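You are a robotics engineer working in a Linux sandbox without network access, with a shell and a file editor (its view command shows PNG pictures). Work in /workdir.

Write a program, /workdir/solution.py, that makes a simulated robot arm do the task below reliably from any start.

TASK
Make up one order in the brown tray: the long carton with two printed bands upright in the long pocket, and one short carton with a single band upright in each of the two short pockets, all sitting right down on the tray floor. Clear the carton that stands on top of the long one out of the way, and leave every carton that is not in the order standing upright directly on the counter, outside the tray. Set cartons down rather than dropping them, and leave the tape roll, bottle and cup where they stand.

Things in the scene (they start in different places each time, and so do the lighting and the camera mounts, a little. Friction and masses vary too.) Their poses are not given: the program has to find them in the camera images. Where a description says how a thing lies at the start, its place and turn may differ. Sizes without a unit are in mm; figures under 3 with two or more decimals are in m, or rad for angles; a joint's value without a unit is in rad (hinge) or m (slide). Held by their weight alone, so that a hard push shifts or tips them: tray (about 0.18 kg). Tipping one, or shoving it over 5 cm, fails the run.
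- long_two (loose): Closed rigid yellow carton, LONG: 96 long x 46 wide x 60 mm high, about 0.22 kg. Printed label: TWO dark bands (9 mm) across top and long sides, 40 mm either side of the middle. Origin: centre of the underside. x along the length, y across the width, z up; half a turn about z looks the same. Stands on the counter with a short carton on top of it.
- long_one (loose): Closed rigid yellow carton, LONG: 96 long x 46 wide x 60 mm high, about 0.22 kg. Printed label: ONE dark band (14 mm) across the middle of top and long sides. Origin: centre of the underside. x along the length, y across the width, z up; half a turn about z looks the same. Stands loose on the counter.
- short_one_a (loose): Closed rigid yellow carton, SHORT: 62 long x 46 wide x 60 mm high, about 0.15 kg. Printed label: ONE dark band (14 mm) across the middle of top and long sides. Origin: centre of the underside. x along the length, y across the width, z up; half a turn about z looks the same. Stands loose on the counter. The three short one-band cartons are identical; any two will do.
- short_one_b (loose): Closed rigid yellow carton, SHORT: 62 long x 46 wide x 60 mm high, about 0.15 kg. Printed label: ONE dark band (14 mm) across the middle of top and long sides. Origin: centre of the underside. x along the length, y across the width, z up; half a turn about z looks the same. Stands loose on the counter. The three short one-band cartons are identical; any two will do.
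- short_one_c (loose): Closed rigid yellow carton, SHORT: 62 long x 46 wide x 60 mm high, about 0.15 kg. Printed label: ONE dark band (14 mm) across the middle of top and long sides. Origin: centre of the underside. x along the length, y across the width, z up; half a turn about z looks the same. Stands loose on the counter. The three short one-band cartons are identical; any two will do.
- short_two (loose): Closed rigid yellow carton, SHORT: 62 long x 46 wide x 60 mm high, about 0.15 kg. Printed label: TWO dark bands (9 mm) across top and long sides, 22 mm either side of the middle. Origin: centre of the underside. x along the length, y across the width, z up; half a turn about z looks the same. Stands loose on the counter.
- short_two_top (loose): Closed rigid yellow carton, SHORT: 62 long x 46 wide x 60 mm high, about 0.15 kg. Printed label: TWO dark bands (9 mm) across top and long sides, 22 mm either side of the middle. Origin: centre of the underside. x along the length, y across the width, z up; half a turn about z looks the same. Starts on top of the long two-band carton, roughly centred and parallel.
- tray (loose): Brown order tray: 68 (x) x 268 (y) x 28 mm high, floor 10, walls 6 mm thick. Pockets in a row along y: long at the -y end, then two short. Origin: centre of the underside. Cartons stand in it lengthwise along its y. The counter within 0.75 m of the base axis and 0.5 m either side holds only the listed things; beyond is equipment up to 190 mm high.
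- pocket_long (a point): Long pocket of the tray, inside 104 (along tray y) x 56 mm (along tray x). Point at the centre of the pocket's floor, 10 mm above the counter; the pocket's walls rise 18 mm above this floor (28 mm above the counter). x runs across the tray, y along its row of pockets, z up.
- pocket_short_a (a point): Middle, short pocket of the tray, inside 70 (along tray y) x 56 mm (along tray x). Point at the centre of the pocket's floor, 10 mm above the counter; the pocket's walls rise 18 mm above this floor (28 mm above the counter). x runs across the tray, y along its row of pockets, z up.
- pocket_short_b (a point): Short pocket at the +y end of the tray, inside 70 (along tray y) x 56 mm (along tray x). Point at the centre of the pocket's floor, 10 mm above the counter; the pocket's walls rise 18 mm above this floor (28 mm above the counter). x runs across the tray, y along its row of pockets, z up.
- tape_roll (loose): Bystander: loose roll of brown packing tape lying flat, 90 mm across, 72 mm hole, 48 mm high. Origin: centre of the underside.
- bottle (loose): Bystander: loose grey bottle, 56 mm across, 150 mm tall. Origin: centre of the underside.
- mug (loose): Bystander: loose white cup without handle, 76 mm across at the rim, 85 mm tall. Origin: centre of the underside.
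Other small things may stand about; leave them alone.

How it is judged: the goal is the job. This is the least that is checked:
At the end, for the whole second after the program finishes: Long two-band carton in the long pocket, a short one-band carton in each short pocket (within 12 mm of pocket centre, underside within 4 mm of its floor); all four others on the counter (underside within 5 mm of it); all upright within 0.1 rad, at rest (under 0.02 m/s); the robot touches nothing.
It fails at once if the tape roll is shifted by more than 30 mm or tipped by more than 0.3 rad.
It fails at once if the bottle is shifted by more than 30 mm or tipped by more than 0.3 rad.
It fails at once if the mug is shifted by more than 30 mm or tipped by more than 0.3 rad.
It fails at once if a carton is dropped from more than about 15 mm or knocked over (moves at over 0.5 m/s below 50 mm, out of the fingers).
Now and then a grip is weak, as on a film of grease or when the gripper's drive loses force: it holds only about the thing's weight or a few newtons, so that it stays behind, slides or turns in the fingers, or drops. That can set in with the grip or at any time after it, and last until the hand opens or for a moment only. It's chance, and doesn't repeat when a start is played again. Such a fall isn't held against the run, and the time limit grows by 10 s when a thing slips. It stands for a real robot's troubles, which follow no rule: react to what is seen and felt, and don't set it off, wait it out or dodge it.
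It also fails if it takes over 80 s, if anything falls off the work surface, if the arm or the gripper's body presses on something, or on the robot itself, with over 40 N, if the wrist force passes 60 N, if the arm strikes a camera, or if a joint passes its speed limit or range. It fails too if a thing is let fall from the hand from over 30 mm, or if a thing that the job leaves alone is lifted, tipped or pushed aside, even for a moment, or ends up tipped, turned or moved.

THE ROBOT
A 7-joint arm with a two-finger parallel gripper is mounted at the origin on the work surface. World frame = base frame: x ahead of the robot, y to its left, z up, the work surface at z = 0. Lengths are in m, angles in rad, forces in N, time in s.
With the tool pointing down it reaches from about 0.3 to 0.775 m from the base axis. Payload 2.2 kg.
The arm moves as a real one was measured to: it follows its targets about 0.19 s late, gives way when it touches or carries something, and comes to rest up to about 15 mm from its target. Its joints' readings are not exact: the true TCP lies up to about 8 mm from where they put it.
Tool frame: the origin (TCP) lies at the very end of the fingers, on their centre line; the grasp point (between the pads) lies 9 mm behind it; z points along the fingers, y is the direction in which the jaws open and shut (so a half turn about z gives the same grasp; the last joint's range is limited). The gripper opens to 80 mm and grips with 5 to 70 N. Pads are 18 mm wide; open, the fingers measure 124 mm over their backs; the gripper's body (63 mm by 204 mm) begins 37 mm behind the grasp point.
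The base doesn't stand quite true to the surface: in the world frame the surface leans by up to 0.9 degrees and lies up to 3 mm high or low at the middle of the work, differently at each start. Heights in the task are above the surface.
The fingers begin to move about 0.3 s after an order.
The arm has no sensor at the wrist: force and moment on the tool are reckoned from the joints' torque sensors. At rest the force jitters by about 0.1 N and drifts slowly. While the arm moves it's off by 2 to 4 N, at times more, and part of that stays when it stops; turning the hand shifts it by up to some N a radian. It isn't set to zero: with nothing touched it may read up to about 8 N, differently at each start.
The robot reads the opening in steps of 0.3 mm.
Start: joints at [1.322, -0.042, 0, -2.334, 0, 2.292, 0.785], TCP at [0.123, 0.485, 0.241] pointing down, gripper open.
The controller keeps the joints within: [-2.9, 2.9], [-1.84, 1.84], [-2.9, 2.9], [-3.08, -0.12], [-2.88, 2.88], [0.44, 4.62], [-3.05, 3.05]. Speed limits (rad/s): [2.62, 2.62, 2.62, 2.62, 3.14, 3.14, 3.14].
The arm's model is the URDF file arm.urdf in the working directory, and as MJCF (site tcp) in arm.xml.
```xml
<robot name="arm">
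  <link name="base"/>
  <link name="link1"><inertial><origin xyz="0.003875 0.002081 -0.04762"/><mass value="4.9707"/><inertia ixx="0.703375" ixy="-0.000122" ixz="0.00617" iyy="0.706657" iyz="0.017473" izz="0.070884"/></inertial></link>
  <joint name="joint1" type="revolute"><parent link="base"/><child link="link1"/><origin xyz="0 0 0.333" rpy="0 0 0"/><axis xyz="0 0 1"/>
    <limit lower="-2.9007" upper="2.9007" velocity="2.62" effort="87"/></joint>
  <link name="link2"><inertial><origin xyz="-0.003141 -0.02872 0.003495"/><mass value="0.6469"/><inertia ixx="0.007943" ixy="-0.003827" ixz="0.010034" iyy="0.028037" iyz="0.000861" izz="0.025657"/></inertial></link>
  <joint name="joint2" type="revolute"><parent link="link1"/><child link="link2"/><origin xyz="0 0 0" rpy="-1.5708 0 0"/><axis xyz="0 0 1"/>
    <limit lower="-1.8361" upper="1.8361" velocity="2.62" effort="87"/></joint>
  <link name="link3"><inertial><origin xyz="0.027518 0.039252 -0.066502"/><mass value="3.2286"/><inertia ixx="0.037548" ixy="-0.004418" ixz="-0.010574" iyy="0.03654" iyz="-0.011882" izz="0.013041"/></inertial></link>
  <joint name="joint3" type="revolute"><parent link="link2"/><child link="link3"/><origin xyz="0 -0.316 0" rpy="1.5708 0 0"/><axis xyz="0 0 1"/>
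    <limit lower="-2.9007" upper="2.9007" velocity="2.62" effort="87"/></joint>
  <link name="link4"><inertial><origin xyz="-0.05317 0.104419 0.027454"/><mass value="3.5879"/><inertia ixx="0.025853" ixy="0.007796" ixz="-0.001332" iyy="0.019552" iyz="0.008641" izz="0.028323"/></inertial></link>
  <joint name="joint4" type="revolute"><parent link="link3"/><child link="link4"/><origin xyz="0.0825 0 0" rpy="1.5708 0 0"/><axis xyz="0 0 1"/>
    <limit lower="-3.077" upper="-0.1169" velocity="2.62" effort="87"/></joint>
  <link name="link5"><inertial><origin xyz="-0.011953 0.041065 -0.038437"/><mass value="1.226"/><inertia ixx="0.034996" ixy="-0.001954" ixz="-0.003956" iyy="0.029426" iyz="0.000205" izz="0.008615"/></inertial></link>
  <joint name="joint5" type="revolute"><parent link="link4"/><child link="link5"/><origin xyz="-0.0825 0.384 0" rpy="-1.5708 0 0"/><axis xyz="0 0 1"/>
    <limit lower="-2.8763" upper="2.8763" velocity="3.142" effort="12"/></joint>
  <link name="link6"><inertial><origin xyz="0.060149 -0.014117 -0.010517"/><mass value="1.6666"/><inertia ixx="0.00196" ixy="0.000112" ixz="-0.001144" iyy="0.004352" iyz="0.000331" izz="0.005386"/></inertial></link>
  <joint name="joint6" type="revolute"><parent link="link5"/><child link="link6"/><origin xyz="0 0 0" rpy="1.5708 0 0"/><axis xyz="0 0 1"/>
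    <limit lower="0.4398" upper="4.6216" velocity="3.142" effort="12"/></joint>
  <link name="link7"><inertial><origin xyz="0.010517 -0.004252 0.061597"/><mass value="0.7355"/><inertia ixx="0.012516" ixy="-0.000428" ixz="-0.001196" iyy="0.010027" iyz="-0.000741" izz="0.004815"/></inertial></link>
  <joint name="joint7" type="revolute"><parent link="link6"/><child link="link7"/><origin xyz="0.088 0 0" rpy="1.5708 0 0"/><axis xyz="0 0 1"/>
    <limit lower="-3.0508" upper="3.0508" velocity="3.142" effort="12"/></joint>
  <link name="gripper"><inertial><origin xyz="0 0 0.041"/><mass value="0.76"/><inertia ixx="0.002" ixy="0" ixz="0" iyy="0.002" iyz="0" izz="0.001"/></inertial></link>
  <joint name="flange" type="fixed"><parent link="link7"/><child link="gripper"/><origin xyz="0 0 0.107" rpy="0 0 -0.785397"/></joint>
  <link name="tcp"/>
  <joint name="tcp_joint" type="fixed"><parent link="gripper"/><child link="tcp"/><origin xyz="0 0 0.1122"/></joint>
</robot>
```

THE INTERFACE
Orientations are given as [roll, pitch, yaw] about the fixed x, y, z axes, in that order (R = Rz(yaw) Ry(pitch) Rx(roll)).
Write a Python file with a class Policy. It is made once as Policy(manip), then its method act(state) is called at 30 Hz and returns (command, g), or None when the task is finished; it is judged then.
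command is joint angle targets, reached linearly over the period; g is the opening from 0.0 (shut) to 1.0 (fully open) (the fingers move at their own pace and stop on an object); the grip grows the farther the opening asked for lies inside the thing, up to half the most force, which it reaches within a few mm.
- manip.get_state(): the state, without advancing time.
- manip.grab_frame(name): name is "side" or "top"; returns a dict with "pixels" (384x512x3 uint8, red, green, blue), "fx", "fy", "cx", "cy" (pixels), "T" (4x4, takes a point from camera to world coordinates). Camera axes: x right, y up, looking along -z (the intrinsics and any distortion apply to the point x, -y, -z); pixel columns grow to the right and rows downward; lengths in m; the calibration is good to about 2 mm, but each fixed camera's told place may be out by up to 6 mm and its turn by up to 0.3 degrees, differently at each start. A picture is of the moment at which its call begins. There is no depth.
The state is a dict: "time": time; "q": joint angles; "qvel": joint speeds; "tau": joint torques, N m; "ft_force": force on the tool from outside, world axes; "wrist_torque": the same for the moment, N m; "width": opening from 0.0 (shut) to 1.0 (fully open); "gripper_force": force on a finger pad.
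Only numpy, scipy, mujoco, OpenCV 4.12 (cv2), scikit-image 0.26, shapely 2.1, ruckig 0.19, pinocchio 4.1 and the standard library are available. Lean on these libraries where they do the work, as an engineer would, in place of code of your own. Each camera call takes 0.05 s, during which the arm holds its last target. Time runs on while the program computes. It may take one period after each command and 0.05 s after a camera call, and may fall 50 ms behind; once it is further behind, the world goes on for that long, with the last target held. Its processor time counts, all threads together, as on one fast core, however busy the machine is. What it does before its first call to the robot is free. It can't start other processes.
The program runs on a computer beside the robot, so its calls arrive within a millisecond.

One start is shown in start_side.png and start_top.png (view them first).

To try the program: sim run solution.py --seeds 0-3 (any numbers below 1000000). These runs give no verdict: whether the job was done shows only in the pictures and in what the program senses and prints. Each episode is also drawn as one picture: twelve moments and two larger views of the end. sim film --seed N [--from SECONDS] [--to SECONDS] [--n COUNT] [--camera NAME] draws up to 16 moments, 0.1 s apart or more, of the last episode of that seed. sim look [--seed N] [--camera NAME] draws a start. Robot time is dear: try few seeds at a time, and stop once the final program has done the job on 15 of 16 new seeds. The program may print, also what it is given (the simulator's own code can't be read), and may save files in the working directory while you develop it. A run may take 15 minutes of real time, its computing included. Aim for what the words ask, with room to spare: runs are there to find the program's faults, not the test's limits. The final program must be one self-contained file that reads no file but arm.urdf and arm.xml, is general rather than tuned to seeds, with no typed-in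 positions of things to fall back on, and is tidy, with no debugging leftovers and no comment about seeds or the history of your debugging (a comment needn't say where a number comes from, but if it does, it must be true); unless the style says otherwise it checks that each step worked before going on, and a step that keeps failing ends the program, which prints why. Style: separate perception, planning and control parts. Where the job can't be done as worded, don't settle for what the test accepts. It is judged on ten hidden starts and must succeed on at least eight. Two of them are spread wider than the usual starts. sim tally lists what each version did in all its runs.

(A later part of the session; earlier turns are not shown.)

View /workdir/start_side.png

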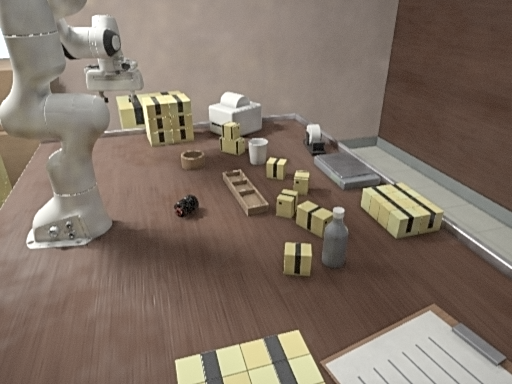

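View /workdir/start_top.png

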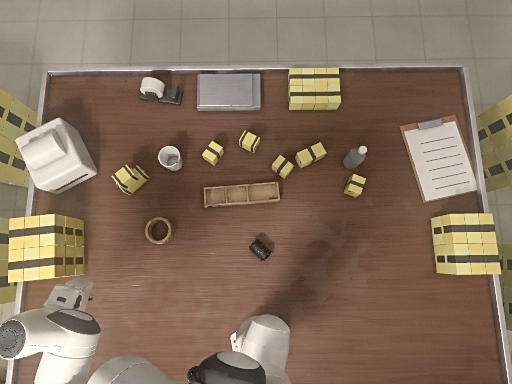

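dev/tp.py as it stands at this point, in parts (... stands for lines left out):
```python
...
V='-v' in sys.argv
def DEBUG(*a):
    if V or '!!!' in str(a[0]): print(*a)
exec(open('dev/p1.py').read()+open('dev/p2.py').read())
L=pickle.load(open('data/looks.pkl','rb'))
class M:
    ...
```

```bash
cd /workdir; python - <<'E'
s=open('dev/p1.py').read()
s=s.replace('''    places = np.mgrid[0.15:0.84:0.012, -0.6:0.6:0.012].reshape(2, -1).T
    places = places[in_zone(places, 0.08)]
''','''    places = np.mgrid[0.15:0.8:0.012, -0.58:0.58:0.012].reshape(2, -1).T
    places = places[in_zone(places, 0.15)]
''')
s=s.replace('''    def post(name):
        return Post(found[name], max(r for _, r in ROUND_THINGS[name]), ROUND_THINGS[name][-1][0])

    others = [t.box for t in scene.cartons + [scene.tray, post("mug")]]
''','''    def posts(name):
        profile = ROUND_THINGS[name]
        return [Post(found[name], max(low[1], high[1]), high[0]) for low, high in zip(profile, profile[1:])]

    others = [t.box for t in scene.cartons + [scene.tray] + posts("mug")]
''').replace("return [post(name) for name in found]","return [post for name in found for post in posts(name)]")
s=s.replace('''    def value(self, key):''','''    def loosen(self, key, sigma):
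        """Allow for something having moved."""
        self.covariance[self.slots[key], self.slots[key]] += np.square(sigma)

    def value(self, key):''')
open('dev/p1.py','w').write(s)
s=open('dev/p2.py').read()
s+='''
    def relocate(self, views, thing):
        """Find a thing that rests about where it is thought to. True if the pictures bear that out."""
        top, side = views
        if thing.key is None:
            group = [replace(thing, R=rot(EZ * turn) @ thing.R) for turn in np.linspace(-0.4, 0.4, 5)]
            thing.R = max(group, key=lambda guess: best_shift(top, [guess], 5)[1]).R
            self.enrol(thing)
        if not self.locate(top, thing, 3):
            self.calibration.loosen(thing.key, [0.01, 0.01, 0])
            if not self.locate(top, thing, 5):
                return False
        return self.locate(side, thing) is not False

    def review(self, cartons):
        """Check on the tray and some cartons after a move."""
        views = self.views()
        self.calibration.loosen(self.scene.tray.key, [0.001, 0.001, 0])
        for carton in cartons:
            if not self.relocate(views, carton):
                raise Setback(f"a {carton.kind} carton is not standing where it should")
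        self.follow_tray(views)

    def follow_tray(self, views):
        tray = self.scene.tray
        if not self.locate(views[0], tray):
            _, found = align_rim(views[0], tray, self.surroundings(tray)[0], 0.024)
            tray.p, tray.R = found.p, found.R
            self.enrol(tray)
            if not self.locate(views[0], tray):
                raise Setback("the tray cannot be made out")
        self.locate(views[1], tray)

    def survey_again(self):
        """After a mishap: keep the cartons that are still in place and search for the others, however they lie."""
        views = top, _ = self.views()
        scene, kept = self.scene, []
        for carton in scene.cartons:
            if carton.key is None:
                still = any(c.underside > 0.05 and np.linalg.norm((c.p - carton.p)[:2]) < 0.03 and self.unmoved(top, c)
                            for c in scene.cartons if c.key is not None)
            else:
                still = self.unmoved(top, carton)
            if still:
                kept.append(carton)
        scene.cartons = kept
        while missing := Counter(INVENTORY) - Counter(c.kind for c in scene.cartons):
            carton = self.find_stray(views, missing)
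            DEBUG('  stray', carton.kind, carton.p, carton.R[2])
            scene.cartons.append(carton)
            self.enrol(carton, 0.0003 if np.abs(carton.R[2]).max() > 1 - 1e-9 else 0.002)
            for view in views:
                self.locate(view, carton)
        self.calibration.loosen(scene.tray.key, [0.002, 0.002, 0])
        self.follow_tray(views)

    def unmoved(self, top, carton):
        seen = sight(top, carton, EZ, *self.surroundings(carton))
        return (seen is not None and seen.misfit < 0.4 and np.linalg.norm(seen.thing.p - carton.p) < 0.0025
                and np.abs(seen.thing.R - carton.R).max() < 0.05)

    def find_stray(self, views, kinds):
        top, scene = views[0], self.scene
        taken = top.silhouette([c.box for c in scene.cartons], 0.006)
        sorts = [((kind,), rest) for kind in kinds for rest in RESTS]
        matches = [match for centre, bounds in yellow_blobs(top, taken)
                   for match in match_blob(top, centre, bounds, taken, sorts, scene.tray)]
        options = []
        for _, (guess,) in sorted(matches, key=lambda match: -match[0])[:4]:
            blockers, walls = self.surroundings(guess)
            found = fit([top], guess, ON_COUNTER, blockers)
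            found = found and fit(views, found.thing, IN_SPACE, blockers, walls)
            if found is None:
                continue
            for flip in np.r_[np.zeros((1, 3)), EX[None] * np.pi]:
                carton = replace(found.thing, R=found.thing.R @ rot(flip))
                likeness = [best_shift(view, [carton], 0, hidden_from(view, carton, blockers, walls))[1] for view in views]
                options.append((sum(likeness) - found.misfit, carton))
                DEBUG('   option', carton.kind, carton.p, carton.R[2], likeness, found.misfit)
        if not options:
            raise Failure(f"a carton is lost: {', '.join(kinds)}")
        return settled(max(options, key=lambda option: option[0])[1])

    def take(self, carton, q, width):
        """Note that the fingers have shut on a carton."""
        tool = self.calibration.tool(q)
        R = tool.R.T @ carton.R
        gripped = R[:, np.argmax(np.abs(R[1]))]
        R = rot(np.cross(gripped, EY * np.sign(gripped[1]))) @ R
        place = (carton.p - tool.p) @ tool.R * [1, 0, 1]
        hold = Hold(carton.kind, R, self.calibration.add(place, [0.02, 0.0004, 0.02]), width)
        self.calibration.tie(hold.key, q, carton.key, tool.R.T[[0, 2]], [0.0008, 0.0006])
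        self.scene.cartons.remove(carton)
        return hold

    def held(self, hold, q):
        return Thing(hold.kind, self.calibration.held_centre(hold.key, q), self.calibration.tool(q).R @ hold.R)

    def check_hold(self, hold, reach):
        """Look at the carton in the hand. False if it has slid or turned; the hold is then brought up to date."""
        q = self.manip.get_state()["q"]
        side, = self.views(["side"])
        carton, tool = self.held(hold, q), self.calibration.tool(q)
        blockers, walls = self.surroundings(carton)
        if side.camera.share_seen(carton.box, blockers) < 0.3:
            return True
        seen = sight(side, carton, tool.R[:, 1], blockers, walls, reach)
        if seen is not None:
            turn = Rotation.from_matrix(seen.thing.R @ carton.R.T).magnitude()
            DEBUG('  hold turn %.3f sd %.3f' % (turn, seen.turn_sigma))
            if turn < 0.05 + 2 * seen.turn_sigma and self.calibration.see_held(
                    "side", hold.key, q, seen.pixel, seen.noise + 0.12 ** 2 * np.eye(2)):
                self.sync()
                return True
        pinch = tool.p - tool.R[:, 2] * PAD_SETBACK
        turns = [rot(tool.R[:, 1] * angle) for angle in np.linspace(-0.6, 0.6, 5)]
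        guesses = [Thing(hold.kind, pinch + R @ (carton.p - pinch), R @ carton.R) for R in turns]
        sightings = [sight(side, guess, tool.R[:, 1], blockers, walls, 8) for guess in guesses]
        seen = min(filter(None, sightings), key=lambda s: s.misfit, default=None)
        if seen is not None:
            hold.R = tool.R.T @ seen.thing.R
            self.calibration.loosen(hold.key, [0.006, 0, 0.015])
            self.calibration.see_held("side", hold.key, q, seen.pixel, seen.noise)
        return False

    def leave(self, hold, q, level, touched):
        """Note that a carton has been set down on a surface at the given level."""
        carton = self.held(hold, q)
        DEBUG('  leave: underside %.4f' % (carton.underside - level))
        carton = laid_flat(carton, level)
        self.enrol(carton)
        self.calibration.tie(hold.key, q, carton.key, np.eye(3), [0.0007, 0.0007, 0.0006 if touched else 0.01])
        self.scene.cartons.append(carton)
        self.sync()
        return carton
'''
open('dev/p2.py','w').write(s)
s=open('dev/p1.py').read()
s=s.replace('''Fit = namedtuple(''','''def hidden_from(view, thing, blockers, walls):
    return lambda pixels: ~unhidden(thing, view.camera, pixels, blockers, walls)


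Fit = namedtuple(''').replace("lambda uv: ~unhidden(thing, camera, uv, blockers, walls)","hidden_from(view, thing, blockers, walls)")
s=s.replace('''@dataclass(eq=False)
class Post:''','''def laid_flat(carton, level):
    """The carton with its lowest face flat on a surface."""
    axis = np.argmax(np.abs(carton.R[2]))
    up = carton.R[:, axis] * np.sign(carton.R[2, axis])
    R = Rotation.align_vectors(EZ, up)[0].as_matrix() @ carton.R
    return Thing(carton.kind, np.r_[carton.p[:2], level + carton.shape.half[axis]], R)


def settled(carton):
    """The carton laid flat if it nearly lies so on the counter or the tray's floor; otherwise as it is."""
    for level in (0.0, TRAY_FLOOR):
        flat = laid_flat(carton, level)
        if np.abs(carton.R[2]).max() > np.cos(0.08) and abs(flat.p[2] - carton.p[2]) < 0.004:
            return flat
    return carton


@dataclass(eq=False)
class Post:''')
open('dev/p1.py','w').write(s)
E
cat > dev/p3.py <<'E'


# ======================================================================================
# Planning
# ======================================================================================

POINTING_DOWN = rot(EX * np.pi)
WRIST_CENTRE = np.pi / 4  # the hand's yaw, less its bearing from the base, with the last joint at zero


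def to_polar(pose):
    """Radius, bearing, height, wrist turn and the two components of the hand's lean."""
    lean = np.cross(-EZ, pose.R[:, 2])
    lean *= np.arccos(np.clip(-pose.R[2, 2], -1, 1)) / (np.linalg.norm(lean) + 1e-12)
    bearing = heading(pose.p)
    turn = wrap(heading(rot(-lean) @ pose.R[:, 0]) - bearing - WRIST_CENTRE)
    return np.r_[np.hypot(*pose.p[:2]), bearing, pose.p[2], turn, lean[:2]]


def from_polar(c):
    R = rot([c[4], c[5], 0]) @ rot(EZ * (c[1] + c[3] + WRIST_CENTRE)) @ POINTING_DOWN
    return Pose(np.array([c[0] * np.cos(c[1]), c[0] * np.sin(c[1]), c[2]]), R)


def raised(pose, height):
    return Pose(pose.p + EZ * height, pose.R)


def surface_points(box, spacing):
    grid = np.stack(np.meshgrid(*(np.linspace(-h, h, int(np.ceil(2 * h / spacing)) + 1) for h in box.half)), -1)
    grid = grid.reshape(-1, 3)
    return box.p + grid[np.isclose(np.abs(grid), box.half).any(1)] @ box.R.T


class Obstacles:
    """Things as upright prisms with rounded corners."""

    HEADROOM_WEIGHT = 2  # heights are known better than places

    def __init__(self, things, posts=()):
        rows = [[*post.xy, 1, 0, 0, 0, post.radius, post.height] for post in posts]
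        for thing in things:
            yaw = heading(thing.R[:, np.argmin(np.abs(thing.R[2]))])
            extent = np.abs(rot(-EZ * yaw) @ thing.R) @ thing.shape.half
            rows.append([*thing.p[:2], np.cos(yaw), np.sin(yaw), *extent[:2], 0, thing.p[2] + extent[2]])
        self.rows = np.array(rows).reshape(-1, 8)

    def gaps(self, points):
        """Sideways distance from each nearby prism to each point, and each point's height above its top."""
        low, high = points[:, :2].min(0) - 0.2, points[:, :2].max(0) + 0.2
        near = self.rows[((self.rows[:, :2] > low) & (self.rows[:, :2] < high)).all(1)]
        x, y, cos, sin, length, width, radius, height = near.T[..., None]
        dx, dy = points[:, 0] - x, points[:, 1] - y
        a, b = np.abs(cos * dx + sin * dy) - length, np.abs(cos * dy - sin * dx) - width
        return np.hypot(np.maximum(a, 0), np.maximum(b, 0)) + np.minimum(np.maximum(a, b), 0) - radius, points[:, 2] - height

    def clearance(self, points):
        """Room left by points that come straight down to where they are."""
        beside, above = self.gaps(points)
        return np.maximum(beside, self.HEADROOM_WEIGHT * above).min(initial=self.HEADROOM_WEIGHT * points[:, 2].min())

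    def lift_needed(self, points, margin):
        beside, above = self.gaps(points)
        return margin - above[beside < margin].min(initial=points[:, 2].min())


Grasp = namedtuple("Grasp", "p R width cost")  # the tool's pose in the carton's frame
Move = namedtuple("Move", "carton grasp goal opening release room merit")


def tool_pose(carton, grasp):
    return Pose(carton.p + carton.R @ grasp.p, carton.R @ grasp.R)


def grasps_for(carton):
    """Pinches across the carton from above or aslant, plainest first."""
    half, grasps = carton.shape.half, []
    for jaw in range(3):
        if 2 * half[jaw] > MAX_OPENING - 0.015 or abs(carton.R[2, jaw]) > 0.72:
            continue
        along, up = sorted((k for k in range(3) if k != jaw), key=lambda k: abs(carton.R[2, k]))
        e_jaw, e_along, e_up = np.eye(3)[[jaw, along, up]] * [[1], [1], [np.sign(carton.R[2, up])]]
        offsets = [x for x in (0, 0.01, -0.01, 0.02, -0.02, 0.034, -0.034) if abs(x) < half[along] - 0.009]
        for slant, offset, inset in itertools.product(np.radians(np.arange(-45, 46, 15)), offsets, (0.018, 0.011)):
            approach = rot(e_jaw * slant) @ -e_up
            tip = e_along * offset + e_up * (half[up] - inset) + approach * PAD_SETBACK
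            cost = 0.008 * abs(slant) + 0.15 * abs(offset) + 0.4 * (0.018 - inset) + 0.2 * (2 * half[jaw] - 0.046)
            grasps.append(Grasp(tip, np.c_[np.cross(e_jaw, approach), e_jaw, approach], 2 * half[jaw], cost))
    return sorted(grasps, key=lambda grasp: grasp.cost)


def half_turned(thing):
    return replace(thing, R=rot(EZ * np.pi) @ thing.R)


class Planner:
    """Chooses what to move where, how to hold it, and the way there."""

    AMPLE_ROOM, TIGHT_ROOM, LEAST_ROOM = 0.02, 0.007, 0.001
    FLYOVER_MARGIN = 0.03
    MAX_LEAN = np.radians(52)
    ELBOW_UP = np.array([0, 0.3, 0, -2.0, 0, 2.3, 0])

    def __init__(self, calibration):
        self.calibration = calibration
        finger, _, palm, _ = hand_boxes(Pose(np.zeros(3), np.eye(3)), 0.0)
        self.finger = surface_points(finger, 0.008)
        angles = np.arange(24) * np.pi / 12
        wrist = [np.c_[r * np.cos(angles), r * np.sin(angles), np.full(24, -z)]
                 for r, z in ((0.05, 0.125), (0.09, 0.135), (0.09, 0.16), (0.07, 0.2), (0.07, 0.25))]
        palm_points = surface_points(palm, 0.011)
        self.body = np.concatenate([palm_points[palm_points[:, 2] > -0.12]] + wrist)
        self.coarse_body = np.concatenate([surface_points(palm, 0.035)] + wrist[1:2])

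    def fingers(self, opening):
        finger = self.finger + EY * opening / 2
        return np.r_[finger, finger * [1, -1, 1]]

    @staticmethod
    def obstacles(scene):
        return Obstacles(scene.cartons + [scene.tray], scene.posts)

    @staticmethod
    def equipment_gap(scene, points):
        """Distance from what was seen beyond the work zone to the points that are low enough to meet it."""
        points = points[(points[:, 2] < EQUIPMENT_HEIGHT + 0.01) & ~in_zone(points, -0.03)]
        if not len(points) or not len(scene.equipment):
            return np.inf
        return cKDTree(scene.equipment).query(points[:, :2], distance_upper_bound=0.03)[0].min()

    def reach(self, pose):
        """Joint angles for a pose, if the wrist can comfortably take it up."""
        polar = to_polar(pose)
        if abs(polar[3]) > 2.6:
            return None
        return self.calibration.joints_for(pose, self.ELBOW_UP + [polar[1], 0, 0, 0, 0, 0, -polar[3]])

    def room_at(self, scene, obstacles, carton, grasp, gap_weight):
        """The room the hand has around a carton, and the opening that gives it."""
        pose = tool_pose(carton, grasp)
        if -pose.R[2, 2] < np.cos(self.MAX_LEAN):
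            return -np.inf, None
        body = pose.p + self.body @ pose.R.T
        own = np.linalg.norm(np.maximum(np.abs((body - carton.p) @ carton.R) - carton.shape.half, 0), axis=1).min()
        room = min(obstacles.clearance(body), 2 * own, self.AMPLE_ROOM,
                   max(self.equipment_gap(scene, body[::3]), self.TIGHT_ROOM))
        best = (-np.inf, None)
        for gap in (0.017, 0.013, 0.010, 0.007, 0.004):
            if min(room, gap_weight * gap) <= best[0]:
                break
            opening = min(grasp.width + 2 * gap, MAX_OPENING)
            outside = obstacles.clearance(pose.p + self.fingers(opening) @ pose.R.T)
            best = max(best, (min(room, outside, gap_weight * (opening - grasp.width) / 2), opening))
        return best

    def best_move(self, scene, carton, goals, now):
        """The roomiest and plainest way to bring a carton to one of the goals; None if there is none."""
        obstacles, best = self.obstacles(scene.without(carton)), None
        for grasp in grasps_for(carton):
            if best is not None and best.merit >= self.AMPLE_ROOM - grasp.cost - 1e-9:
                break
            floor = self.LEAST_ROOM if best is None else max(self.LEAST_ROOM, best.merit + grasp.cost)
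            usable = [goal for goal in goals if -tool_pose(goal, grasp).R[2, 2] > np.cos(self.MAX_LEAN)]
            if not usable:
                continue
            pick_room, opening = self.room_at(scene, obstacles, carton, grasp, 1.2)
            if pick_room <= floor:
                continue
            options = []
            for goal in usable:
                place_room, release = self.room_at(scene, obstacles, goal, grasp, 3)
                room = min(pick_room, place_room)
                for held in (grasp, grasp._replace(R=grasp.R * [-1, -1, 1])) if room > floor else ():
                    turns = [to_polar(pose)[3] for pose in (now, tool_pose(carton, held), tool_pose(goal, held))]
                    options.append((0.0003 * np.abs(np.diff(turns)).sum() - room,
                                    Move(carton, held, goal, opening, release, room, room - grasp.cost)))
            for _, move in sorted(options, key=lambda option: option[0]):
                if all(self.reach(raised(tool_pose(at, move.grasp), lift)) is not None
                       for at in (carton, move.goal) for lift in (0, 0.1)):
                    best = move
                    break
        return best

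    def free_spots(self, scene):
        """Clear places on the counter; those near the tray and in plain view come first."""
        xy = np.mgrid[0.2:0.68:0.02, -0.42:0.43:0.02].reshape(2, -1).T
        xy = xy[(np.hypot(*xy.T) > 0.37) & (np.hypot(*xy.T) < 0.67)]
        points = np.c_[xy, np.full(len(xy), CARTON_HEIGHT / 2)]
        beside, above = self.obstacles(scene).gaps(points)
        room = (beside - 0.05 * (above < -0.045)).min(0)
        side = self.calibration.camera("side")
        hidden = side.depths(points - side.p, [t.box for t in scene.cartons + scene.posts], 0.03) < 1
        sight_line = (scene.tray.p - side.p)[:2] / np.linalg.norm((scene.tray.p - side.p)[:2])
        offset = xy - scene.tray.p[:2]
        hiding = (offset @ sight_line < 0) & (np.abs(offset @ [-sight_line[1], sight_line[0]]) < 0.09)
        cost = np.linalg.norm(offset, axis=1) + 0.15 * hidden + 0.1 * hiding + 8 * np.maximum(0.085 - room, 0)
        spots = []
        for i in np.argsort(cost):
            if room[i] > 0.06 and all(np.linalg.norm(xy[i] - spot) > 0.07 for spot in spots):
                spots.append(xy[i])
                if len(spots) == 3:
                    break
        return spots

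    def counter_goals(self, scene, kind, rest):
        """Sets of poses for a carton on the counter, in order of preference."""
        yaw = heading(scene.tray.R[:, 1])
        for spot in self.free_spots(scene):
            for turns in ((0, 4), (1, 2, 3, 5, 6, 7)):
                yield [resting(kind, spot, yaw + k * np.pi / 4, rest=rest) for k in turns]

    def move_to_counter(self, scene, carton, now):
        """Stand a carton on a free spot; on its end if it cannot be turned upright in one go."""
        for rest in ("upright", "end"):
            moves = []
            for goals in self.counter_goals(scene.without(carton), carton.kind, rest):
                move = self.best_move(scene, carton, goals, now)
                moves += [move] if move else []
                if move and (move.room > 2 * self.TIGHT_ROOM or len(moves) == 3):
                    break
            if moves:
                return max(moves, key=lambda m: round(m.merit, 3))
        return None

    def spot_for_held(self, scene, kind, grasp):
        """Where to stand the carton that is in the hand, and how far to open there."""
        obstacles, options = self.obstacles(scene), []
        for goals in self.counter_goals(scene, kind, "upright"):
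            for goal in goals:
                room, release = self.room_at(scene, obstacles, goal, grasp, 3)
                if room > self.LEAST_ROOM and self.reach(tool_pose(goal, grasp)) is not None:
                    options.append((round(room, 3), goal, release))
            if any(option[0] > 2 * self.TIGHT_ROOM for option in options):
                break
        if not options:
            raise Failure("there is nowhere to stand the carton that has slipped")
        return max(options, key=lambda option: option[0])[1:]

    def next_move(self, scene, now):
        """The next thing to do, or None when the order is complete and the rest is tidy."""
        loose = [c for c in scene.cartons if scene.pocket_of(c) is None]
        for carton in sorted(loose, key=lambda c: -c.p[2]):
            if not carton.upright or carton.underside > 0.004:
                move = self.move_to_counter(scene, carton, now)
                if move is None:
                    raise Failure(f"the hand has no room to put a {carton.kind} carton on the counter")
                return move
        filled = [scene.pocket_of(c) for c in scene.cartons]
        for pocket in POCKETS:
            if pocket not in filled:
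                return self.fill(scene, pocket, [c for c in loose if c.kind == pocket.kind], now)
        return None

    def fill(self, scene, pocket, cartons, now):
        """Straight into the pocket, or by way of a free spot if no one hold suits both ends."""
        goal = scene.in_pocket(pocket)

        def best(moves):
            return max(filter(None, moves), default=None,
                       key=lambda m: m.merit - 0.005 * np.linalg.norm(m.carton.p - goal.p))

        move = best(self.best_move(scene, c, [goal, half_turned(goal)], now) for c in cartons)
        if move is None or move.room < self.TIGHT_ROOM:
            for detour in filter(None, (self.move_to_counter(scene, c, now) for c in cartons)):
                onward = self.best_move(scene.without(detour.carton), detour.goal, [goal, half_turned(goal)], now)
                if onward and min(detour.room, onward.room) > (move.room + 0.003 if move else 0):
                    move = detour._replace(room=min(detour.room, onward.room))
        if move is None:
            raise Failure(f"the hand has no room to bring a {pocket.kind} carton to its pocket")
        return move

    def lookout(self, scene, things, now, toward):
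        """A pose not far off the way from which the arm hides none of the things."""
        start, options = to_polar(now), []
        top, side = (self.calibration.camera(name) for name in ("top", "side"))
        for bearing in np.arange(-1.3, 1.31, 0.13):
            pose = from_polar([0.44, bearing, 0.2, np.clip(start[3], -2, 2), 0, 0])
            robot = hand_boxes(pose, MAX_OPENING) + self.calibration.kinematics.arm_boxes(self.reach(pose))
            hidden = [sum(1 - camera.share_seen(t.box, robot) for t in things) for camera in (top, side)]
            way = abs(bearing - start[1]) + abs(bearing - toward)
            options.append((way + 20 * hidden[0] + 3 * hidden[1], pose))
        return min(options, key=lambda option: option[0])[1]

    def route(self, scene, start, goal, opening, load=None):
        """Poses at the control rate: up, across on an arc over whatever is in the way, and down."""
        a, b = to_polar(start), to_polar(goal)
        shape = np.r_[self.coarse_body, self.fingers(opening)[::5]]
        if load is not None:
            shape = np.r_[shape, (surface_points(load.box, 0.025) - start.p) @ start.R]
        obstacles, options = self.obstacles(scene), []

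        def across(s, bulge):
            c = a + (b - a) * s
            c[0] += bulge * 4 * s * (1 - s)
            return c

        for bulge in (0, -0.07, 0.07, -0.14):
            samples = [across(s, bulge) * [1, 1, 0, 1, 1, 1] for s in np.linspace(0, 1, 17)]
            if bulge and not all(0.33 < c[0] < 0.7 for c in samples[3:-3]):
                continue
            poses = [from_polar(c) for c in samples]
            points = np.concatenate([pose.p + shape @ pose.R.T for pose in poses])
            height = max(obstacles.lift_needed(points, self.FLYOVER_MARGIN), a[2], b[2])
            length = np.linalg.norm(np.diff([pose.p for pose in poses], axis=0), axis=1).sum()
            options.append((height + 0.2 * length + 0.1 * abs(bulge), bulge, height, length))
            if height <= max(a[2], b[2]):
                break
        _, bulge, height, length = min(options)
        speed, acceleration = (0.45, 1.3) if load is not None else (0.75, 2.0)
        rise, fall = (stroke_time(height - z, 0.3, 1.2) for z in (a[2], b[2]))
        cross = max(stroke_time(length, speed, acceleration), stroke_time(abs(b[3] - a[3]), 1.9, 7),
                    stroke_time(np.linalg.norm(b[4:] - a[4:]), 1.0, 3))
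        leave = rise - min(0.18 * cross, 0.35 * rise)
        arrive = leave + cross - min(0.15 * cross, 0.3 * fall)
        path = []
        for t in np.arange(DT, arrive + fall + DT, DT):
            c = across(ease(t - leave, cross), bulge)
            c[2] = a[2] + (height - a[2]) * ease(t, rise) + (b[2] - height) * ease(t - arrive, fall)
            path.append(from_polar(c))
        return path


def ease(t, duration):
    s = np.clip(t / max(duration, 1e-9), 0, 1)
    return s ** 3 * (10 - 15 * s + 6 * s * s)


def stroke_time(distance, speed, acceleration):
    """The time a minimum-jerk stroke needs to keep within a speed and an acceleration."""
    return max(1.875 * distance / speed, np.sqrt(5.77 * max(distance, 0) / acceleration))


def straight(start, goal, duration):
    a, b = to_polar(start), to_polar(goal)
    return [from_polar(a + (b - a) * ease(t, duration)) for t in np.arange(DT, duration + DT, DT)]


def creep(start, depth, speed):
    """Straight down at a steady speed."""
    drops = np.cumsum([speed * DT * ease(t, 0.3) for t in np.arange(DT, depth / speed + 0.15, DT)])
    return [raised(start, -drop) for drop in drops]


# ======================================================================================
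# Control
# ======================================================================================

class Arm:
    """Tracks joint paths closely in spite of the arm's lag, softness and friction, and works the gripper.

    The arm acts like a spring and damper towards its target, so a wanted torque is had by
    offsetting the target. Methods that take time are generators that yield once per period.
    """

    TOOL_STIFFNESS = np.array([400, 400, 400, 15, 15, 15])
    TOOL_DAMPING = np.array([37, 37, 37, 2, 2, 2])
    JOINT_STIFFNESS = np.diag([40, 30, 50, 25, 35, 25, 10])
    JOINT_DAMPING = np.diag([4, 6, 5, 5, 3, 2, 1])
    FRICTION = np.array([1.1, 1.05, 0.55, 0.65, 0.95, 0.85, 0.26])
    LEAD = 3  # periods from a command to its effect
    PROPORTIONAL, INTEGRAL, DERIVATIVE, FRICTION_SHARE = 0.7, 2.5, 0.4, 0.8
    SPEED_SHARE = 0.65

    def __init__(self, calibration, state):
        self.calibration, self.kinematics, self.state = calibration, calibration.kinematics, state
        self.reference = np.array(state["q"])
        self.command, self.opening = self.reference, MAX_OPENING
        self.integral = np.zeros(7)

    @property
    def q(self):
        return self.state["q"]

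    @property
    def width(self):
        return self.state["width"] * MAX_OPENING

    @property
    def pose(self):
        """Where the tool is meant to be."""
        return self.calibration.tool(self.reference)

    @property
    def error(self):
        return self.calibration.tool(self.q).p - self.pose.p

    def servo(self, q, velocity, q_ahead, velocity_ahead, acceleration_ahead):
        _, J = self.kinematics.jacobian(q_ahead)
        stiffness = J.T * self.TOOL_STIFFNESS @ J + self.JOINT_STIFFNESS
        damping = J.T * self.TOOL_DAMPING @ J + self.JOINT_DAMPING
        error, drift = q - self.q, velocity - self.state["qvel"]
        self.integral = np.clip(self.integral + self.INTEGRAL * DT * stiffness @ np.clip(error, -0.01, 0.01), -6, 6)
        sliding = np.tanh(velocity_ahead / 0.02 + (error + 0.05 * drift) / 0.002)
        torque = (self.kinematics.inertial_torque(q_ahead, acceleration_ahead) + self.integral
                  + damping @ (velocity_ahead + self.DERIVATIVE * drift) + self.FRICTION_SHARE * self.FRICTION * sliding)
        target = q_ahead + np.linalg.solve(stiffness, torque) + self.PROPORTIONAL * error
        step = 0.85 * self.kinematics.SPEED * DT
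        self.reference = q
        self.command = np.clip(self.command + np.clip(target - self.command, -step, step),
                               self.kinematics.LOW + 0.02, self.kinematics.HIGH - 0.02)

    def hold(self, seconds, until=lambda: False):
        """Stay put for a time, or until a condition is met; says whether it was."""
        rest = np.zeros(7)
        for _ in range(round(seconds / DT)):
            if until():
                return True
            self.servo(self.reference, rest, self.reference, rest, rest)
            yield
        return until()

    def settle(self, tolerance, seconds):
        yield from self.hold(seconds, lambda: np.linalg.norm(self.error) < tolerance
                             and np.abs(self.state["qvel"]).max() < 15 * tolerance)

    def joint_path(self, poses):
        path = [self.reference]
        for pose in poses:
            path.append(self.calibration.joints_for(pose, path[-1]))
            if path[-1] is None:
                raise Setback("a pose on the way is out of the arm's reach")
        haste = (np.abs(np.diff(path, axis=0)) / DT / self.kinematics.SPEED).max() / self.SPEED_SHARE
        steps = np.linspace(0, len(poses), int(np.ceil(len(poses) * max(haste, 1))) + 1)
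        return CubicSpline(np.arange(len(path)), path)(steps)

    def follow(self, poses, stop=lambda: False):
        """Move along the poses. Says whether it was cut short by stop(), in which case it brakes along the path."""
        path = self.joint_path(poses)
        done = yield from self.track(path, stop)
        if done is None:
            return False
        braking = done + np.r_[0, np.cumsum(np.linspace(1, 0, 10))]
        yield from self.track(CubicSpline(np.arange(len(path)), path)(np.minimum(braking, len(path) - 1)), lambda: False)
        return True

    def track(self, path, stop):
        """Returns the step at which stop() came true, or None."""
        padded = np.r_[path, [path[-1]] * (self.LEAD + 1)]
        velocity = np.gradient(padded, DT, axis=0)
        acceleration = np.gradient(velocity, DT, axis=0)
        for i in range(len(path)):
            if stop():
                return i
            ahead = i + self.LEAD
            self.servo(padded[i], velocity[i], padded[ahead], velocity[ahead], acceleration[ahead])
            yield
        return None

    def press(self, poses, force, stop=lambda: False):
        """Move down along the poses until something pushes back; says whether anything did."""
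        history = deque(maxlen=14)

        def resisted():
            history.append((self.state["ft_force"][2], self.error[2], self.integral))
            push, lag = (history[-1][k] - np.median([entry[k] for entry in list(history)[:7]]) for k in (0, 1))
            return stop() or (push > force and lag > 0.0015) or push > 2 * force

        if (yield from self.track(self.joint_path(poses), resisted)) is None:
            return False
        self.reference, self.integral = np.array(self.q), history[0][2]
        return True

    def grip(self):
        self.opening = 0.0
        widths = deque(maxlen=4)

        def gripping():
            widths.append(self.width)
            return len(widths) == 4 and np.ptp(widths) < 0.0005 and self.state["gripper_force"] > 1

        yield from self.hold(1.6, gripping)

    def open(self, opening):
        self.opening = opening
        return (yield from self.hold(1.6, lambda: self.width > opening - 0.003))


# ======================================================================================
# Task
# ======================================================================================

class Task:
    """Moves one carton at a time, checks each step, and looks at everything afresh after a setback."""

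    MAX_SETBACKS, MAX_MOVES, MAX_INSERTIONS = 5, 12, 3
    HOVER = 0.022  # of a carton's underside over the tray's rim or the counter, when it is looked at
    SEATED = 0.008

    def __init__(self, manip):
        self.calibration = Calibration(Kinematics())
        self.perception = Perception(manip, self.calibration)
        self.planner = Planner(self.calibration)
        self.arm = Arm(self.calibration, manip.get_state())
        self.scene = self.perception.scene
        self.home = self.arm.pose

    def run(self):
        self.perception.first_survey()
        setbacks = 0
        for _ in range(self.MAX_MOVES):
            try:
                if self.confused:
                    yield from self.start_over()
                move = self.planner.next_move(self.scene, self.arm.pose)
                if move is None:
                    return
                DEBUG('MOVE', move.carton.kind, move.carton.p, '->', move.goal.p, 'room %.4f merit %.4f' % (move.room, move.merit), move.opening, move.release, move.grasp.p)
                hold = yield from self.pick(move)
                placed = yield from self.place(hold, move)
                yield from self.inspect(placed)
            except Setback as setback:
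                setbacks += 1
                if setbacks > self.MAX_SETBACKS:
                    raise Failure(f"too many setbacks, the last being that {setback}") from setback
                print(f"Setback: {setback}.")
                self.confused = True
        raise Failure("the order is not complete after many moves")

    confused = False

    def travel(self, goal, load=None, stop=lambda: False):
        arm = self.arm
        route = self.planner.route(self.scene, arm.pose, goal, max(arm.opening, arm.width), load)
        return (yield from arm.follow(route, stop))

    def start_over(self):
        arm = self.arm
        if arm.pose.p[2] < 0.19:
            yield from arm.follow(straight(arm.pose, raised(arm.pose, 0.2 - arm.pose.p[2]), 0.8))
        arm.opening = MAX_OPENING
        yield from self.travel(self.home)
        yield from arm.settle(0.004, 0.3)
        self.perception.survey_again()
        self.confused = False

    def pick(self, move):
        arm, carton = self.arm, move.carton
        grasp = tool_pose(carton, move.grasp)
        above = raised(grasp, corners(carton.box)[:, 2].max() + 0.02 - grasp.p[2])
        arm.opening = move.opening
        yield from self.travel(above)
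        yield from arm.hold(1.0, lambda: abs(arm.width - move.opening) < 0.002 and np.linalg.norm(arm.error) < 0.003)
        if (yield from arm.press(straight(arm.pose, grasp, 0.8), 5.0)):
            raise Setback("the fingers met something on the way down")
        yield from arm.grip()
        if abs(arm.width - move.grasp.width) > 0.004:
            yield from arm.open(move.opening)
            raise Setback("the fingers did not shut squarely on the carton")
        hold = self.perception.take(carton, arm.q, arm.width)
        self.perception.check_hold(hold, 5)
        return hold

    def lost(self, hold):
        return self.arm.width < hold.width - 0.006

    def grasp_of(self, hold):
        """The tool's pose in the frame of the carton it holds, as now estimated."""
        return Grasp(-self.calibration.value(hold.key) @ hold.R, hold.R.T, hold.width, 0.0)

    def carry(self, hold, goal, height):
        """Bring the carton to a height over its goal and look at it; says whether it is still held as it was."""
        arm = self.arm
        hover = raised(tool_pose(goal, self.grasp_of(hold)), height)
        yield from self.travel(hover, self.perception.held(hold, arm.reference), lambda: self.lost(hold))
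        yield from arm.settle(0.002, 0.4)
        if self.lost(hold):
            raise Setback("the carton slipped out of the fingers")
        return self.perception.check_hold(hold, 4)

    def lower(self, hold, goal):
        """Line the carton up over its goal and lower it until it touches; returns (touched, height left)."""
        arm = self.arm
        target = tool_pose(goal, self.grasp_of(hold))
        height = arm.pose.p[2] - target.p[2]
        DEBUG('  correct', (target.p - arm.pose.p) * 1e3)
        yield from arm.follow(straight(arm.pose, raised(target, height - 0.008), 0.4))
        yield from arm.settle(0.001, 0.6)
        touched = yield from arm.press(creep(arm.pose, height + 0.004, 0.04), 3.0, lambda: self.lost(hold))
        if self.lost(hold):
            raise Setback("the carton slipped out of the fingers")
        return touched, self.calibration.tool(arm.q).p[2] - target.p[2]

    def place(self, hold, move):
        arm, goal, release = self.arm, move.goal, move.release
        pocket = self.scene.pocket_of(goal)
        if pocket is not None:
            for _ in range(self.MAX_INSERTIONS):
                if not (yield from self.carry(hold, goal, TRAY_HEIGHT - TRAY_FLOOR + self.HOVER)):
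                    print("The carton has slipped in the fingers; setting it down for a new grip.")
                    break
                goal = replace(goal, p=self.scene.in_pocket(pocket).p)
                touched, height = yield from self.lower(hold, goal)
                if height < self.SEATED:
                    return (yield from self.release(hold, TRAY_FLOOR, touched, release))
                print("The carton met the tray's rim; lining it up again.")
                self.calibration.loosen(hold.key, [0.003, 0, 0.0005])
            goal, release = self.planner.spot_for_held(self.scene, hold.kind, self.grasp_of(hold))
        yield from self.carry(hold, goal, self.HOVER + 0.008)
        touched, _ = yield from self.lower(hold, goal)
        return (yield from self.release(hold, 0.0, touched, release))

    def release(self, hold, level, touched, opening):
        arm = self.arm
        carton = self.perception.leave(hold, arm.q, level, touched)
        if not (yield from arm.open(opening)):
            raise Failure("the gripper does not open")
        clear = corners(carton.box)[:, 2].max() + 0.012 - arm.pose.p[2]
        yield from arm.follow(straight(arm.pose, raised(arm.pose, clear), 0.5))
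        return carton

    def inspect(self, placed):
        """Stand aside and check on what has been put down or uncovered."""
        arm, scene = self.arm, self.scene
        cartons = [placed] + [c for c in scene.cartons if c.key is None]
        filled = [scene.pocket_of(c) for c in scene.cartons]
        wanted = next((pocket.kind for pocket in POCKETS if pocket not in filled), None)
        bearings = [heading(c.p) for c, pocket in zip(scene.cartons, filled) if c.kind == wanted and pocket is None]
        toward = min(bearings, key=lambda b: abs(b - heading(scene.tray.p)), default=heading(placed.p))
        yield from self.travel(self.planner.lookout(scene, cartons + [scene.tray], arm.pose, toward))
        yield from arm.settle(0.004, 0.2)
        self.perception.review(cartons)


class Policy:
    def __init__(self, manip):
        self.task = Task(manip)
        self.steps = self.task.run()

    def act(self, state):
        arm = self.task.arm
        arm.state = state
        try:
            next(self.steps)
        except StopIteration:
            print("The order is complete.")
            return None
        except Failure as failure:
            print(f"Stopped: {failure}.")
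            return None
        return arm.command, arm.opening / MAX_OPENING
E
sed -i 's/^from scipy.linalg import block_diag/from scipy.interpolate import CubicSpline\nfrom scipy.linalg import block_diag\nfrom scipy.spatial import cKDTree/' dev/p1.py
cat dev/p1.py dev/p2.py dev/p3.py > dev/src.py; rm dev/p[123].py
sed -i "s#open('dev/p1.py').read()+open('dev/p2.py').read()#compile(open('dev/src.py').read(),'dev/src.py','exec')#" dev/tp.py
cat > dev/plan.py <<'E'
import sys; sys.path.insert(0,'dev')
from tp import *
from multiprocessing import Pool
def one(s):
    P=survey(s); pl=Planner(P.calibration); sc=P.scene; arm=Arm(P.calibration,dict(P.manip.get_state())); out='%2d '%s; T=0; cpu=0
    try:
      for k in range(8):
        t=time.process_time(); m=pl.next_move(sc,arm.pose); cpu+=time.process_time()-t
        if m is None: break
        g=tool_pose(m.carton,m.grasp); lean=np.degrees(np.arccos(-g.R[2,2].clip(-1,1)))
        out+='| %s>%s r%2.0f o%2.0f w%2.0f l%2.0f x%3.0f '%(m.carton.kind[0]+m.carton.kind[-3:],'T' if sc.pocket_of(m.goal) else 'c',m.room*1e3,m.opening*1e3,m.grasp.width*1e3,lean,m.grasp.p[0]*1e3)
        def go(p,load=None):
            r=pl.route(sc,arm.pose,p,.08,load); path=arm.joint_path(r); arm.reference=path[-1]; return len(path)/30
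        T+=go(raised(g,.045)); arm.reference=arm.joint_path([g])[-1]; sc.cartons.remove(m.carton)
        T+=go(raised(tool_pose(m.goal,m.grasp),.04),m.carton); sc.cartons.append(m.goal)
        T+=go(pl.lookout(sc,[m.goal,sc.tray],arm.pose,0))
    except (Failure,Setback) as e: out+=' !!! '+str(e)
    return out+' T %.1f cpu %.1f'%(T,cpu)
for o in Pool(4).map(one,range(60)): print(o)
E
OMP_NUM_THREADS=1 python dev/plan.py
```

```text
 0 | stwo>c r20 o80 w46 l 0 x  0 | sone>T r20 o80 w46 l 0 x  0 | sone>T r18 o80 w46 l 0 x  0 | ltwo>T r20 o80 w46 l 0 x  0  T 23.4 cpu 0.4
 1 | stwo>c r20 o80 w46 l 0 x  0 | sone>T r18 o80 w46 l 0 x  0 | sone>T r18 o80 w46 l 0 x  0 | ltwo>T r20 o80 w46 l 0 x  0  T 22.4 cpu 0.3
 2 | stwo>c r20 o80 w46 l30 x-16 | sone>T r20 o80 w46 l 0 x  0 | sone>T r20 o80 w46 l 0 x  0 | ltwo>T r10 o80 w46 l30 x-30  T 27.2 cpu 0.9
 3 | stwo>c r20 o80 w46 l 0 x  0 | sone>T r20 o80 w46 l 0 x  0 | sone>T r20 o80 w46 l 0 x  0 | ltwo>T r20 o80 w46 l 0 x  0  T 24.8 cpu 0.3
 4 | stwo>c r20 o80 w46 l 0 x  0 | sone>T r20 o80 w46 l 0 x  0 | sone>T r20 o80 w46 l 0 x  0 | ltwo>T r 4 o80 w46 l30 x-30  T 24.2 cpu 1.4
 5 | stwo>c r20 o80 w46 l 0 x  0 | sone>T r20 o80 w46 l 0 x  0 | sone>T r20 o80 w46 l 0 x-10 | ltwo>T r 2 o80 w46 l 0 x  0  T 23.5 cpu 1.5
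 6 | stwo>c r20 o80 w46 l 0 x  0 | sone>T r20 o80 w46 l 0 x  0 | sone>T r20 o80 w46 l 0 x  0 | ltwo>T r10 o66 w46 l 0 x  0  T 23.3 cpu 0.5
 7 | stwo>c r20 o80 w46 l 0 x  0 | sone>T r20 o80 w46 l 0 x  0 | sone>T r20 o80 w46 l 0 x  0 | ltwo>T r20 o80 w46 l 0 x 34  T 26.2 cpu 1.0
 8 | stwo>c r20 o80 w46 l 0 x  0 | sone>T r20 o80 w46 l 0 x  0 | sone>T r19 o80 w46 l15 x -8 | ltwo>T r20 o80 w46 l 0 x  0  T 21.5 cpu 1.0
 9 | stwo>c r20 o80 w46 l 0 x  0 | sone>T r20 o80 w46 l 0 x  0 | sone>T r20 o80 w46 l 0 x  0 | ltwo>T r20 o80 w46 l 0 x  0  T 21.9 cpu 0.3
10 | stwo>c r20 o80 w46 l 0 x  0 | sone>T r20 o80 w46 l 0 x  0 | sone>T r16 o72 w46 l 0 x-10 | ltwo>T r20 o80 w46 l 0 x  0  T 23.5 cpu 0.9
11 | stwo>c r20 o80 w46 l 0 x  0 | sone>T r20 o80 w46 l 0 x  0 | sone>T r20 o80 w46 l 0 x  0 | ltwo>T r18 o80 w46 l 0 x  0  T 22.6 cpu 0.3
12 | stwo>c r20 o80 w46 l 0 x  0 | sone>T r20 o80 w46 l 0 x  0 | sone>T r20 o80 w46 l 0 x  0 | ltwo>T r20 o80 w46 l 0 x  0  T 21.2 cpu 0.3
13 | stwo>c r20 o80 w46 l 0 x  0 | sone>T r20 o80 w46 l 0 x  0 | sone>T r20 o80 w46 l 0 x  0 | ltwo>T r20 o80 w46 l 0 x  0  T 28.5 cpu 0.2
14 | stwo>c r20 o80 w46 l 0 x  0 | sone>T r20 o80 w46 l 0 x  0 | sone>T r20 o80 w46 l 0 x  0 | ltwo>T r20 o80 w46 l 0 x  0  T 23.6 cpu 0.2
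15 | stwo>c r20 o80 w46 l 0 x  0 | sone>T r20 o80 w46 l 0 x  0 | sone>T r20 o80 w46 l 0 x  0 | ltwo>T r20 o80 w46 l 0 x  0  T 21.3 cpu 0.3
16 | stwo>c r20 o80 w46 l 0 x  0 | sone>T r20 o80 w46 l 0 x  0 | sone>T r20 o80 w46 l 0 x  0 | ltwo>T r20 o80 w46 l 0 x  0  T 22.6 cpu 0.2
17 | stwo>c r20 o80 w46 l 0 x  0 | sone>T r20 o80 w46 l 0 x  0 | sone>T r20 o80 w46 l 0 x 10 | ltwo>T r20 o80 w46 l 0 x 34  T 24.4 cpu 0.6
18 | stwo>c r20 o80 w46 l 0 x  0 | sone>T r20 o80 w46 l 0 x  0 | sone>T r20 o80 w46 l 0 x  0 | ltwo>T r19 o80 w46 l 0 x  0  T 23.8 cpu 0.3
19 | stwo>c r20 o80 w46 l 0 x  0 | sone>T r20 o80 w46 l 0 x  0 | sone>T r20 o80 w46 l 0 x  0 | ltwo>T r20 o80 w46 l 0 x  0  T 21.6 cpu 0.3
20 | stwo>c r20 o80 w46 l 0 x  0 | sone>T r20 o80 w46 l 0 x  0 | sone>T r18 o80 w46 l 0 x 10 | ltwo>T r17 o80 w46 l30 x 30  T 23.9 cpu 0.9
21 | stwo>c r20 o80 w46 l 0 x  0 | sone>T r20 o80 w46 l 0 x  0 | sone>T r19 o80 w46 l 0 x 10 | ltwo>T r15 o72 w46 l 0 x  0  T 26.2 cpu 0.7
22 | stwo>c r20 o80 w46 l 0 x  0 | sone>T r20 o80 w46 l 0 x  0 | sone>T r18 o80 w46 l 0 x  0 | ltwo>T r20 o80 w46 l 0 x 10  T 24.9 cpu 0.3
23 | stwo>c r20 o80 w46 l 0 x  0 | sone>T r11 o80 w62 l 0 x  0 | sone>T r20 o80 w46 l 0 x  0 | ltwo>T r20 o80 w46 l 0 x  0  T 22.8 cpu 1.4
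24 | stwo>c r20 o80 w46 l 0 x 10 | sone>T r20 o80 w46 l 0 x  0 | sone>T r20 o80 w46 l 0 x  0 | ltwo>T r20 o80 w46 l 0 x  0  T 25.6 cpu 0.3
25 | stwo>c r20 o80 w46 l 0 x  0 | sone>T r20 o80 w46 l 0 x  0 | sone>T r18 o80 w46 l 0 x  0 | ltwo>T r20 o80 w46 l 0 x 10  T 24.3 cpu 0.3
26 | stwo>c r20 o80 w46 l 0 x  0 | sone>T r20 o80 w46 l 0 x  0 | sone>T r18 o80 w46 l 0 x-10 | ltwo>T r20 o80 w46 l 0 x  0  T 25.8 cpu 0.8
27 | stwo>c r20 o80 w46 l 0 x  0 | sone>T r20 o80 w46 l 0 x  0 | sone>T r19 o80 w46 l 0 x 10 | ltwo>T r 2 o80 w46 l 0 x  0  T 23.0 cpu 1.4
28 | stwo>c r20 o80 w46 l 0 x  0 | sone>T r20 o80 w46 l 0 x  0 | sone>T r13 o72 w46 l30 x-16 | ltwo>T r20 o80 w46 l 0 x 10  T 22.5 cpu 1.3
29 | stwo>c r20 o80 w46 l 0 x  0 | sone>T r20 o80 w46 l 0 x  0 | sone>T r20 o80 w46 l 0 x  0 | ltwo>T r20 o80 w46 l 0 x  0  T 25.7 cpu 0.7
30 | stwo>c r20 o80 w46 l 0 x  0 | sone>T r20 o80 w46 l 0 x  0 | sone>T r20 o80 w46 l 0 x  0 | ltwo>T r20 o80 w46 l 0 x  0  T 22.9 cpu 0.4
31 | stwo>c r20 o80 w46 l 0 x  0 | sone>T r20 o80 w46 l 0 x  0 | sone>T r20 o80 w46 l 0 x-20 | ltwo>T r20 o80 w46 l 0 x  0  T 23.3 cpu 0.7
32 | stwo>c r19 o80 w46 l 0 x  0 | sone>T r20 o80 w46 l 0 x  0 | sone>T r11 o80 w46 l30 x 16 | ltwo>T r20 o80 w46 l30 x 30  T 29.4 cpu 1.3
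33 | stwo>c r20 o80 w46 l 0 x  0 | sone>T r20 o80 w46 l 0 x  0 | sone>T r20 o80 w46 l 0 x  0 | ltwo>T r20 o80 w46 l 0 x  0  T 22.7 cpu 0.4
34 | stwo>c r20 o80 w46 l 0 x  0 | sone>T r20 o80 w46 l 0 x  0 | sone>T r18 o80 w46 l 0 x  0 | ltwo>T r20 o80 w46 l 0 x  0  T 22.5 cpu 0.3
35 | stwo>c r20 o80 w46 l 0 x  0 | sone>T r20 o80 w46 l 0 x  0 | sone>T r20 o80 w46 l 0 x  0 | ltwo>T r19 o80 w46 l 0 x 10  T 24.4 cpu 0.3
36 | stwo>c r20 o80 w46 l 0 x  0 | sone>T r20 o80 w46 l 0 x 20 | sone>T r20 o80 w46 l 0 x  0 | ltwo>T r20 o80 w46 l 0 x  0  T 24.7 cpu 0.4
37 | stwo>c r20 o80 w46 l 0 x  0 | sone>T r20 o80 w46 l 0 x  0 | sone>T r20 o80 w46 l 0 x  0 | ltwo>T r20 o80 w46 l 0 x  0  T 23.4 cpu 0.7
38 | stwo>c r20 o80 w46 l 0 x  0 | sone>T r18 o80 w46 l 0 x  0 | sone>T r20 o80 w46 l 0 x  0 | ltwo>T r20 o80 w46 l 0 x  0  T 25.1 cpu 1.0
39 | stwo>c r20 o80 w46 l 0 x  0 | sone>T r20 o80 w46 l 0 x  0 | sone>T r16 o72 w46 l 0 x 20 | ltwo>T r18 o80 w46 l 0 x  0  T 20.9 cpu 1.0
40 | stwo>c r20 o80 w46 l 0 x  0 | sone>T r20 o80 w46 l 0 x  0 | sone>T r20 o80 w46 l 0 x  0 | ltwo>T r18 o80 w46 l 0 x  0  T 20.6 cpu 0.3
41 | stwo>c r20 o80 w46 l 0 x  0 | sone>T r20 o80 w46 l 0 x  0 | sone>T r16 o80 w46 l15 x -8 | ltwo>T r20 o80 w46 l15 x-32  T 23.5 cpu 0.9
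42 | stwo>c r20 o80 w46 l 0 x  0 | sone>T r20 o80 w46 l 0 x  0 | sone>T r20 o80 w46 l 0 x-10 | ltwo>T r20 o80 w46 l 0 x  0  T 22.7 cpu 0.9
43 | stwo>c r20 o80 w46 l 0 x  0 | sone>T r19 o80 w46 l 0 x  0 | sone>T r20 o80 w46 l 0 x  0 | ltwo>T r20 o80 w46 l 0 x  0  T 22.6 cpu 1.0
44 | stwo>c r20 o80 w46 l 0 x  0 | sone>T r20 o80 w46 l 0 x  0 | sone>T r20 o80 w46 l 0 x  0 | ltwo>T r20 o80 w46 l 0 x  0  T 23.1 cpu 0.3
45 | stwo>c r20 o80 w46 l 0 x  0 | sone>T r20 o80 w46 l 0 x  0 | sone>T r20 o80 w46 l 0 x  0 | ltwo>T r20 o80 w46 l 0 x  0  T 22.1 cpu 0.2
46 | stwo>c r20 o80 w46 l 0 x  0 | sone>T r20 o80 w46 l 0 x  0 | sone>T r14 o80 w46 l 0 x  0 | ltwo>T r19 o80 w46 l 0 x  0  T 23.5 cpu 1.2
47 | stwo>c r20 o80 w46 l 0 x  0 | sone>T r20 o80 w46 l 0 x  0 | sone>T r15 o72 w46 l 0 x 20 | ltwo>T r20 o80 w46 l 0 x  0  T 24.9 cpu 1.2
48 | stwo>c r20 o80 w46 l 0 x  0 | sone>T r20 o80 w46 l 0 x  0 | sone>T r20 o80 w46 l 0 x  0 | ltwo>T r20 o80 w46 l 0 x  0  T 24.1 cpu 0.4
49 | stwo>c r20 o80 w46 l 0 x  0 | sone>T r20 o80 w46 l 0 x  0 | sone>T r20 o80 w46 l 0 x  0 | ltwo>T r20 o80 w46 l 0 x  0  T 25.4 cpu 0.4
50 | stwo>c r20 o80 w46 l 0 x  0 | sone>T r20 o80 w46 l 0 x  0 | sone>T r20 o80 w46 l 0 x  0 | ltwo>T r20 o80 w46 l 0 x  0  T 25.9 cpu 0.3
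51 | stwo>c r20 o80 w46 l 0 x  0 | sone>T r20 o80 w46 l 0 x  0 | sone>T r20 o80 w46 l 0 x  0 | ltwo>T r20 o80 w46 l 0 x  0  T 24.9 cpu 0.3
52 | stwo>c r20 o80 w46 l 0 x  0 | sone>T r19 o80 w46 l 0 x  0 | sone>T r20 o80 w46 l 0 x 10 | ltwo>T r20 o80 w46 l 0 x  0  T 23.2 cpu 0.3
53 | stwo>c r20 o80 w46 l 0 x  0 | sone>T r20 o80 w46 l 0 x  0 | sone>T r20 o80 w46 l 0 x  0 | ltwo>T r20 o80 w46 l 0 x  0  T 27.2 cpu 0.3
54 | stwo>c r20 o80 w46 l 0 x  0 | sone>T r20 o80 w46 l 0 x-10 | sone>T r20 o80 w46 l 0 x  0 | ltwo>T r20 o80 w46 l 0 x  0  T 23.8 cpu 0.7
55 | stwo>c r20 o80 w46 l 0 x  0 | sone>T r20 o80 w46 l 0 x 10 | sone>T r18 o80 w46 l 0 x  0 | ltwo>T r16 o72 w46 l 0 x 10  T 25.7 cpu 0.5
56 | stwo>c r20 o80 w46 l 0 x  0 | sone>T r20 o80 w46 l 0 x  0 | sone>T r20 o80 w46 l 0 x  0 | ltwo>T r20 o80 w46 l 0 x  0  T 24.5 cpu 0.9
57 | stwo>c r20 o80 w46 l 0 x  0 | sone>T r20 o80 w46 l 0 x  0 | sone>T r20 o80 w46 l 0 x  0 | ltwo>T r20 o80 w46 l 0 x  0  T 26.2 cpu 1.0
58 | stwo>c r20 o80 w46 l 0 x  0 | sone>T r20 o80 w46 l 0 x  0 | sone>T r16 o72 w46 l 0 x  0 | ltwo>T r16 o80 w46 l 0 x 34  T 20.8 cpu 0.5
59 | stwo>c r20 o80 w46 l 0 x  0 | sone>T r20 o80 w46 l 0 x  0 | sone>T r20 o80 w46 l 0 x  0 | ltwo>T r20 o80 w46 l 0 x  0  T 22.1 cpu 0.7
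```

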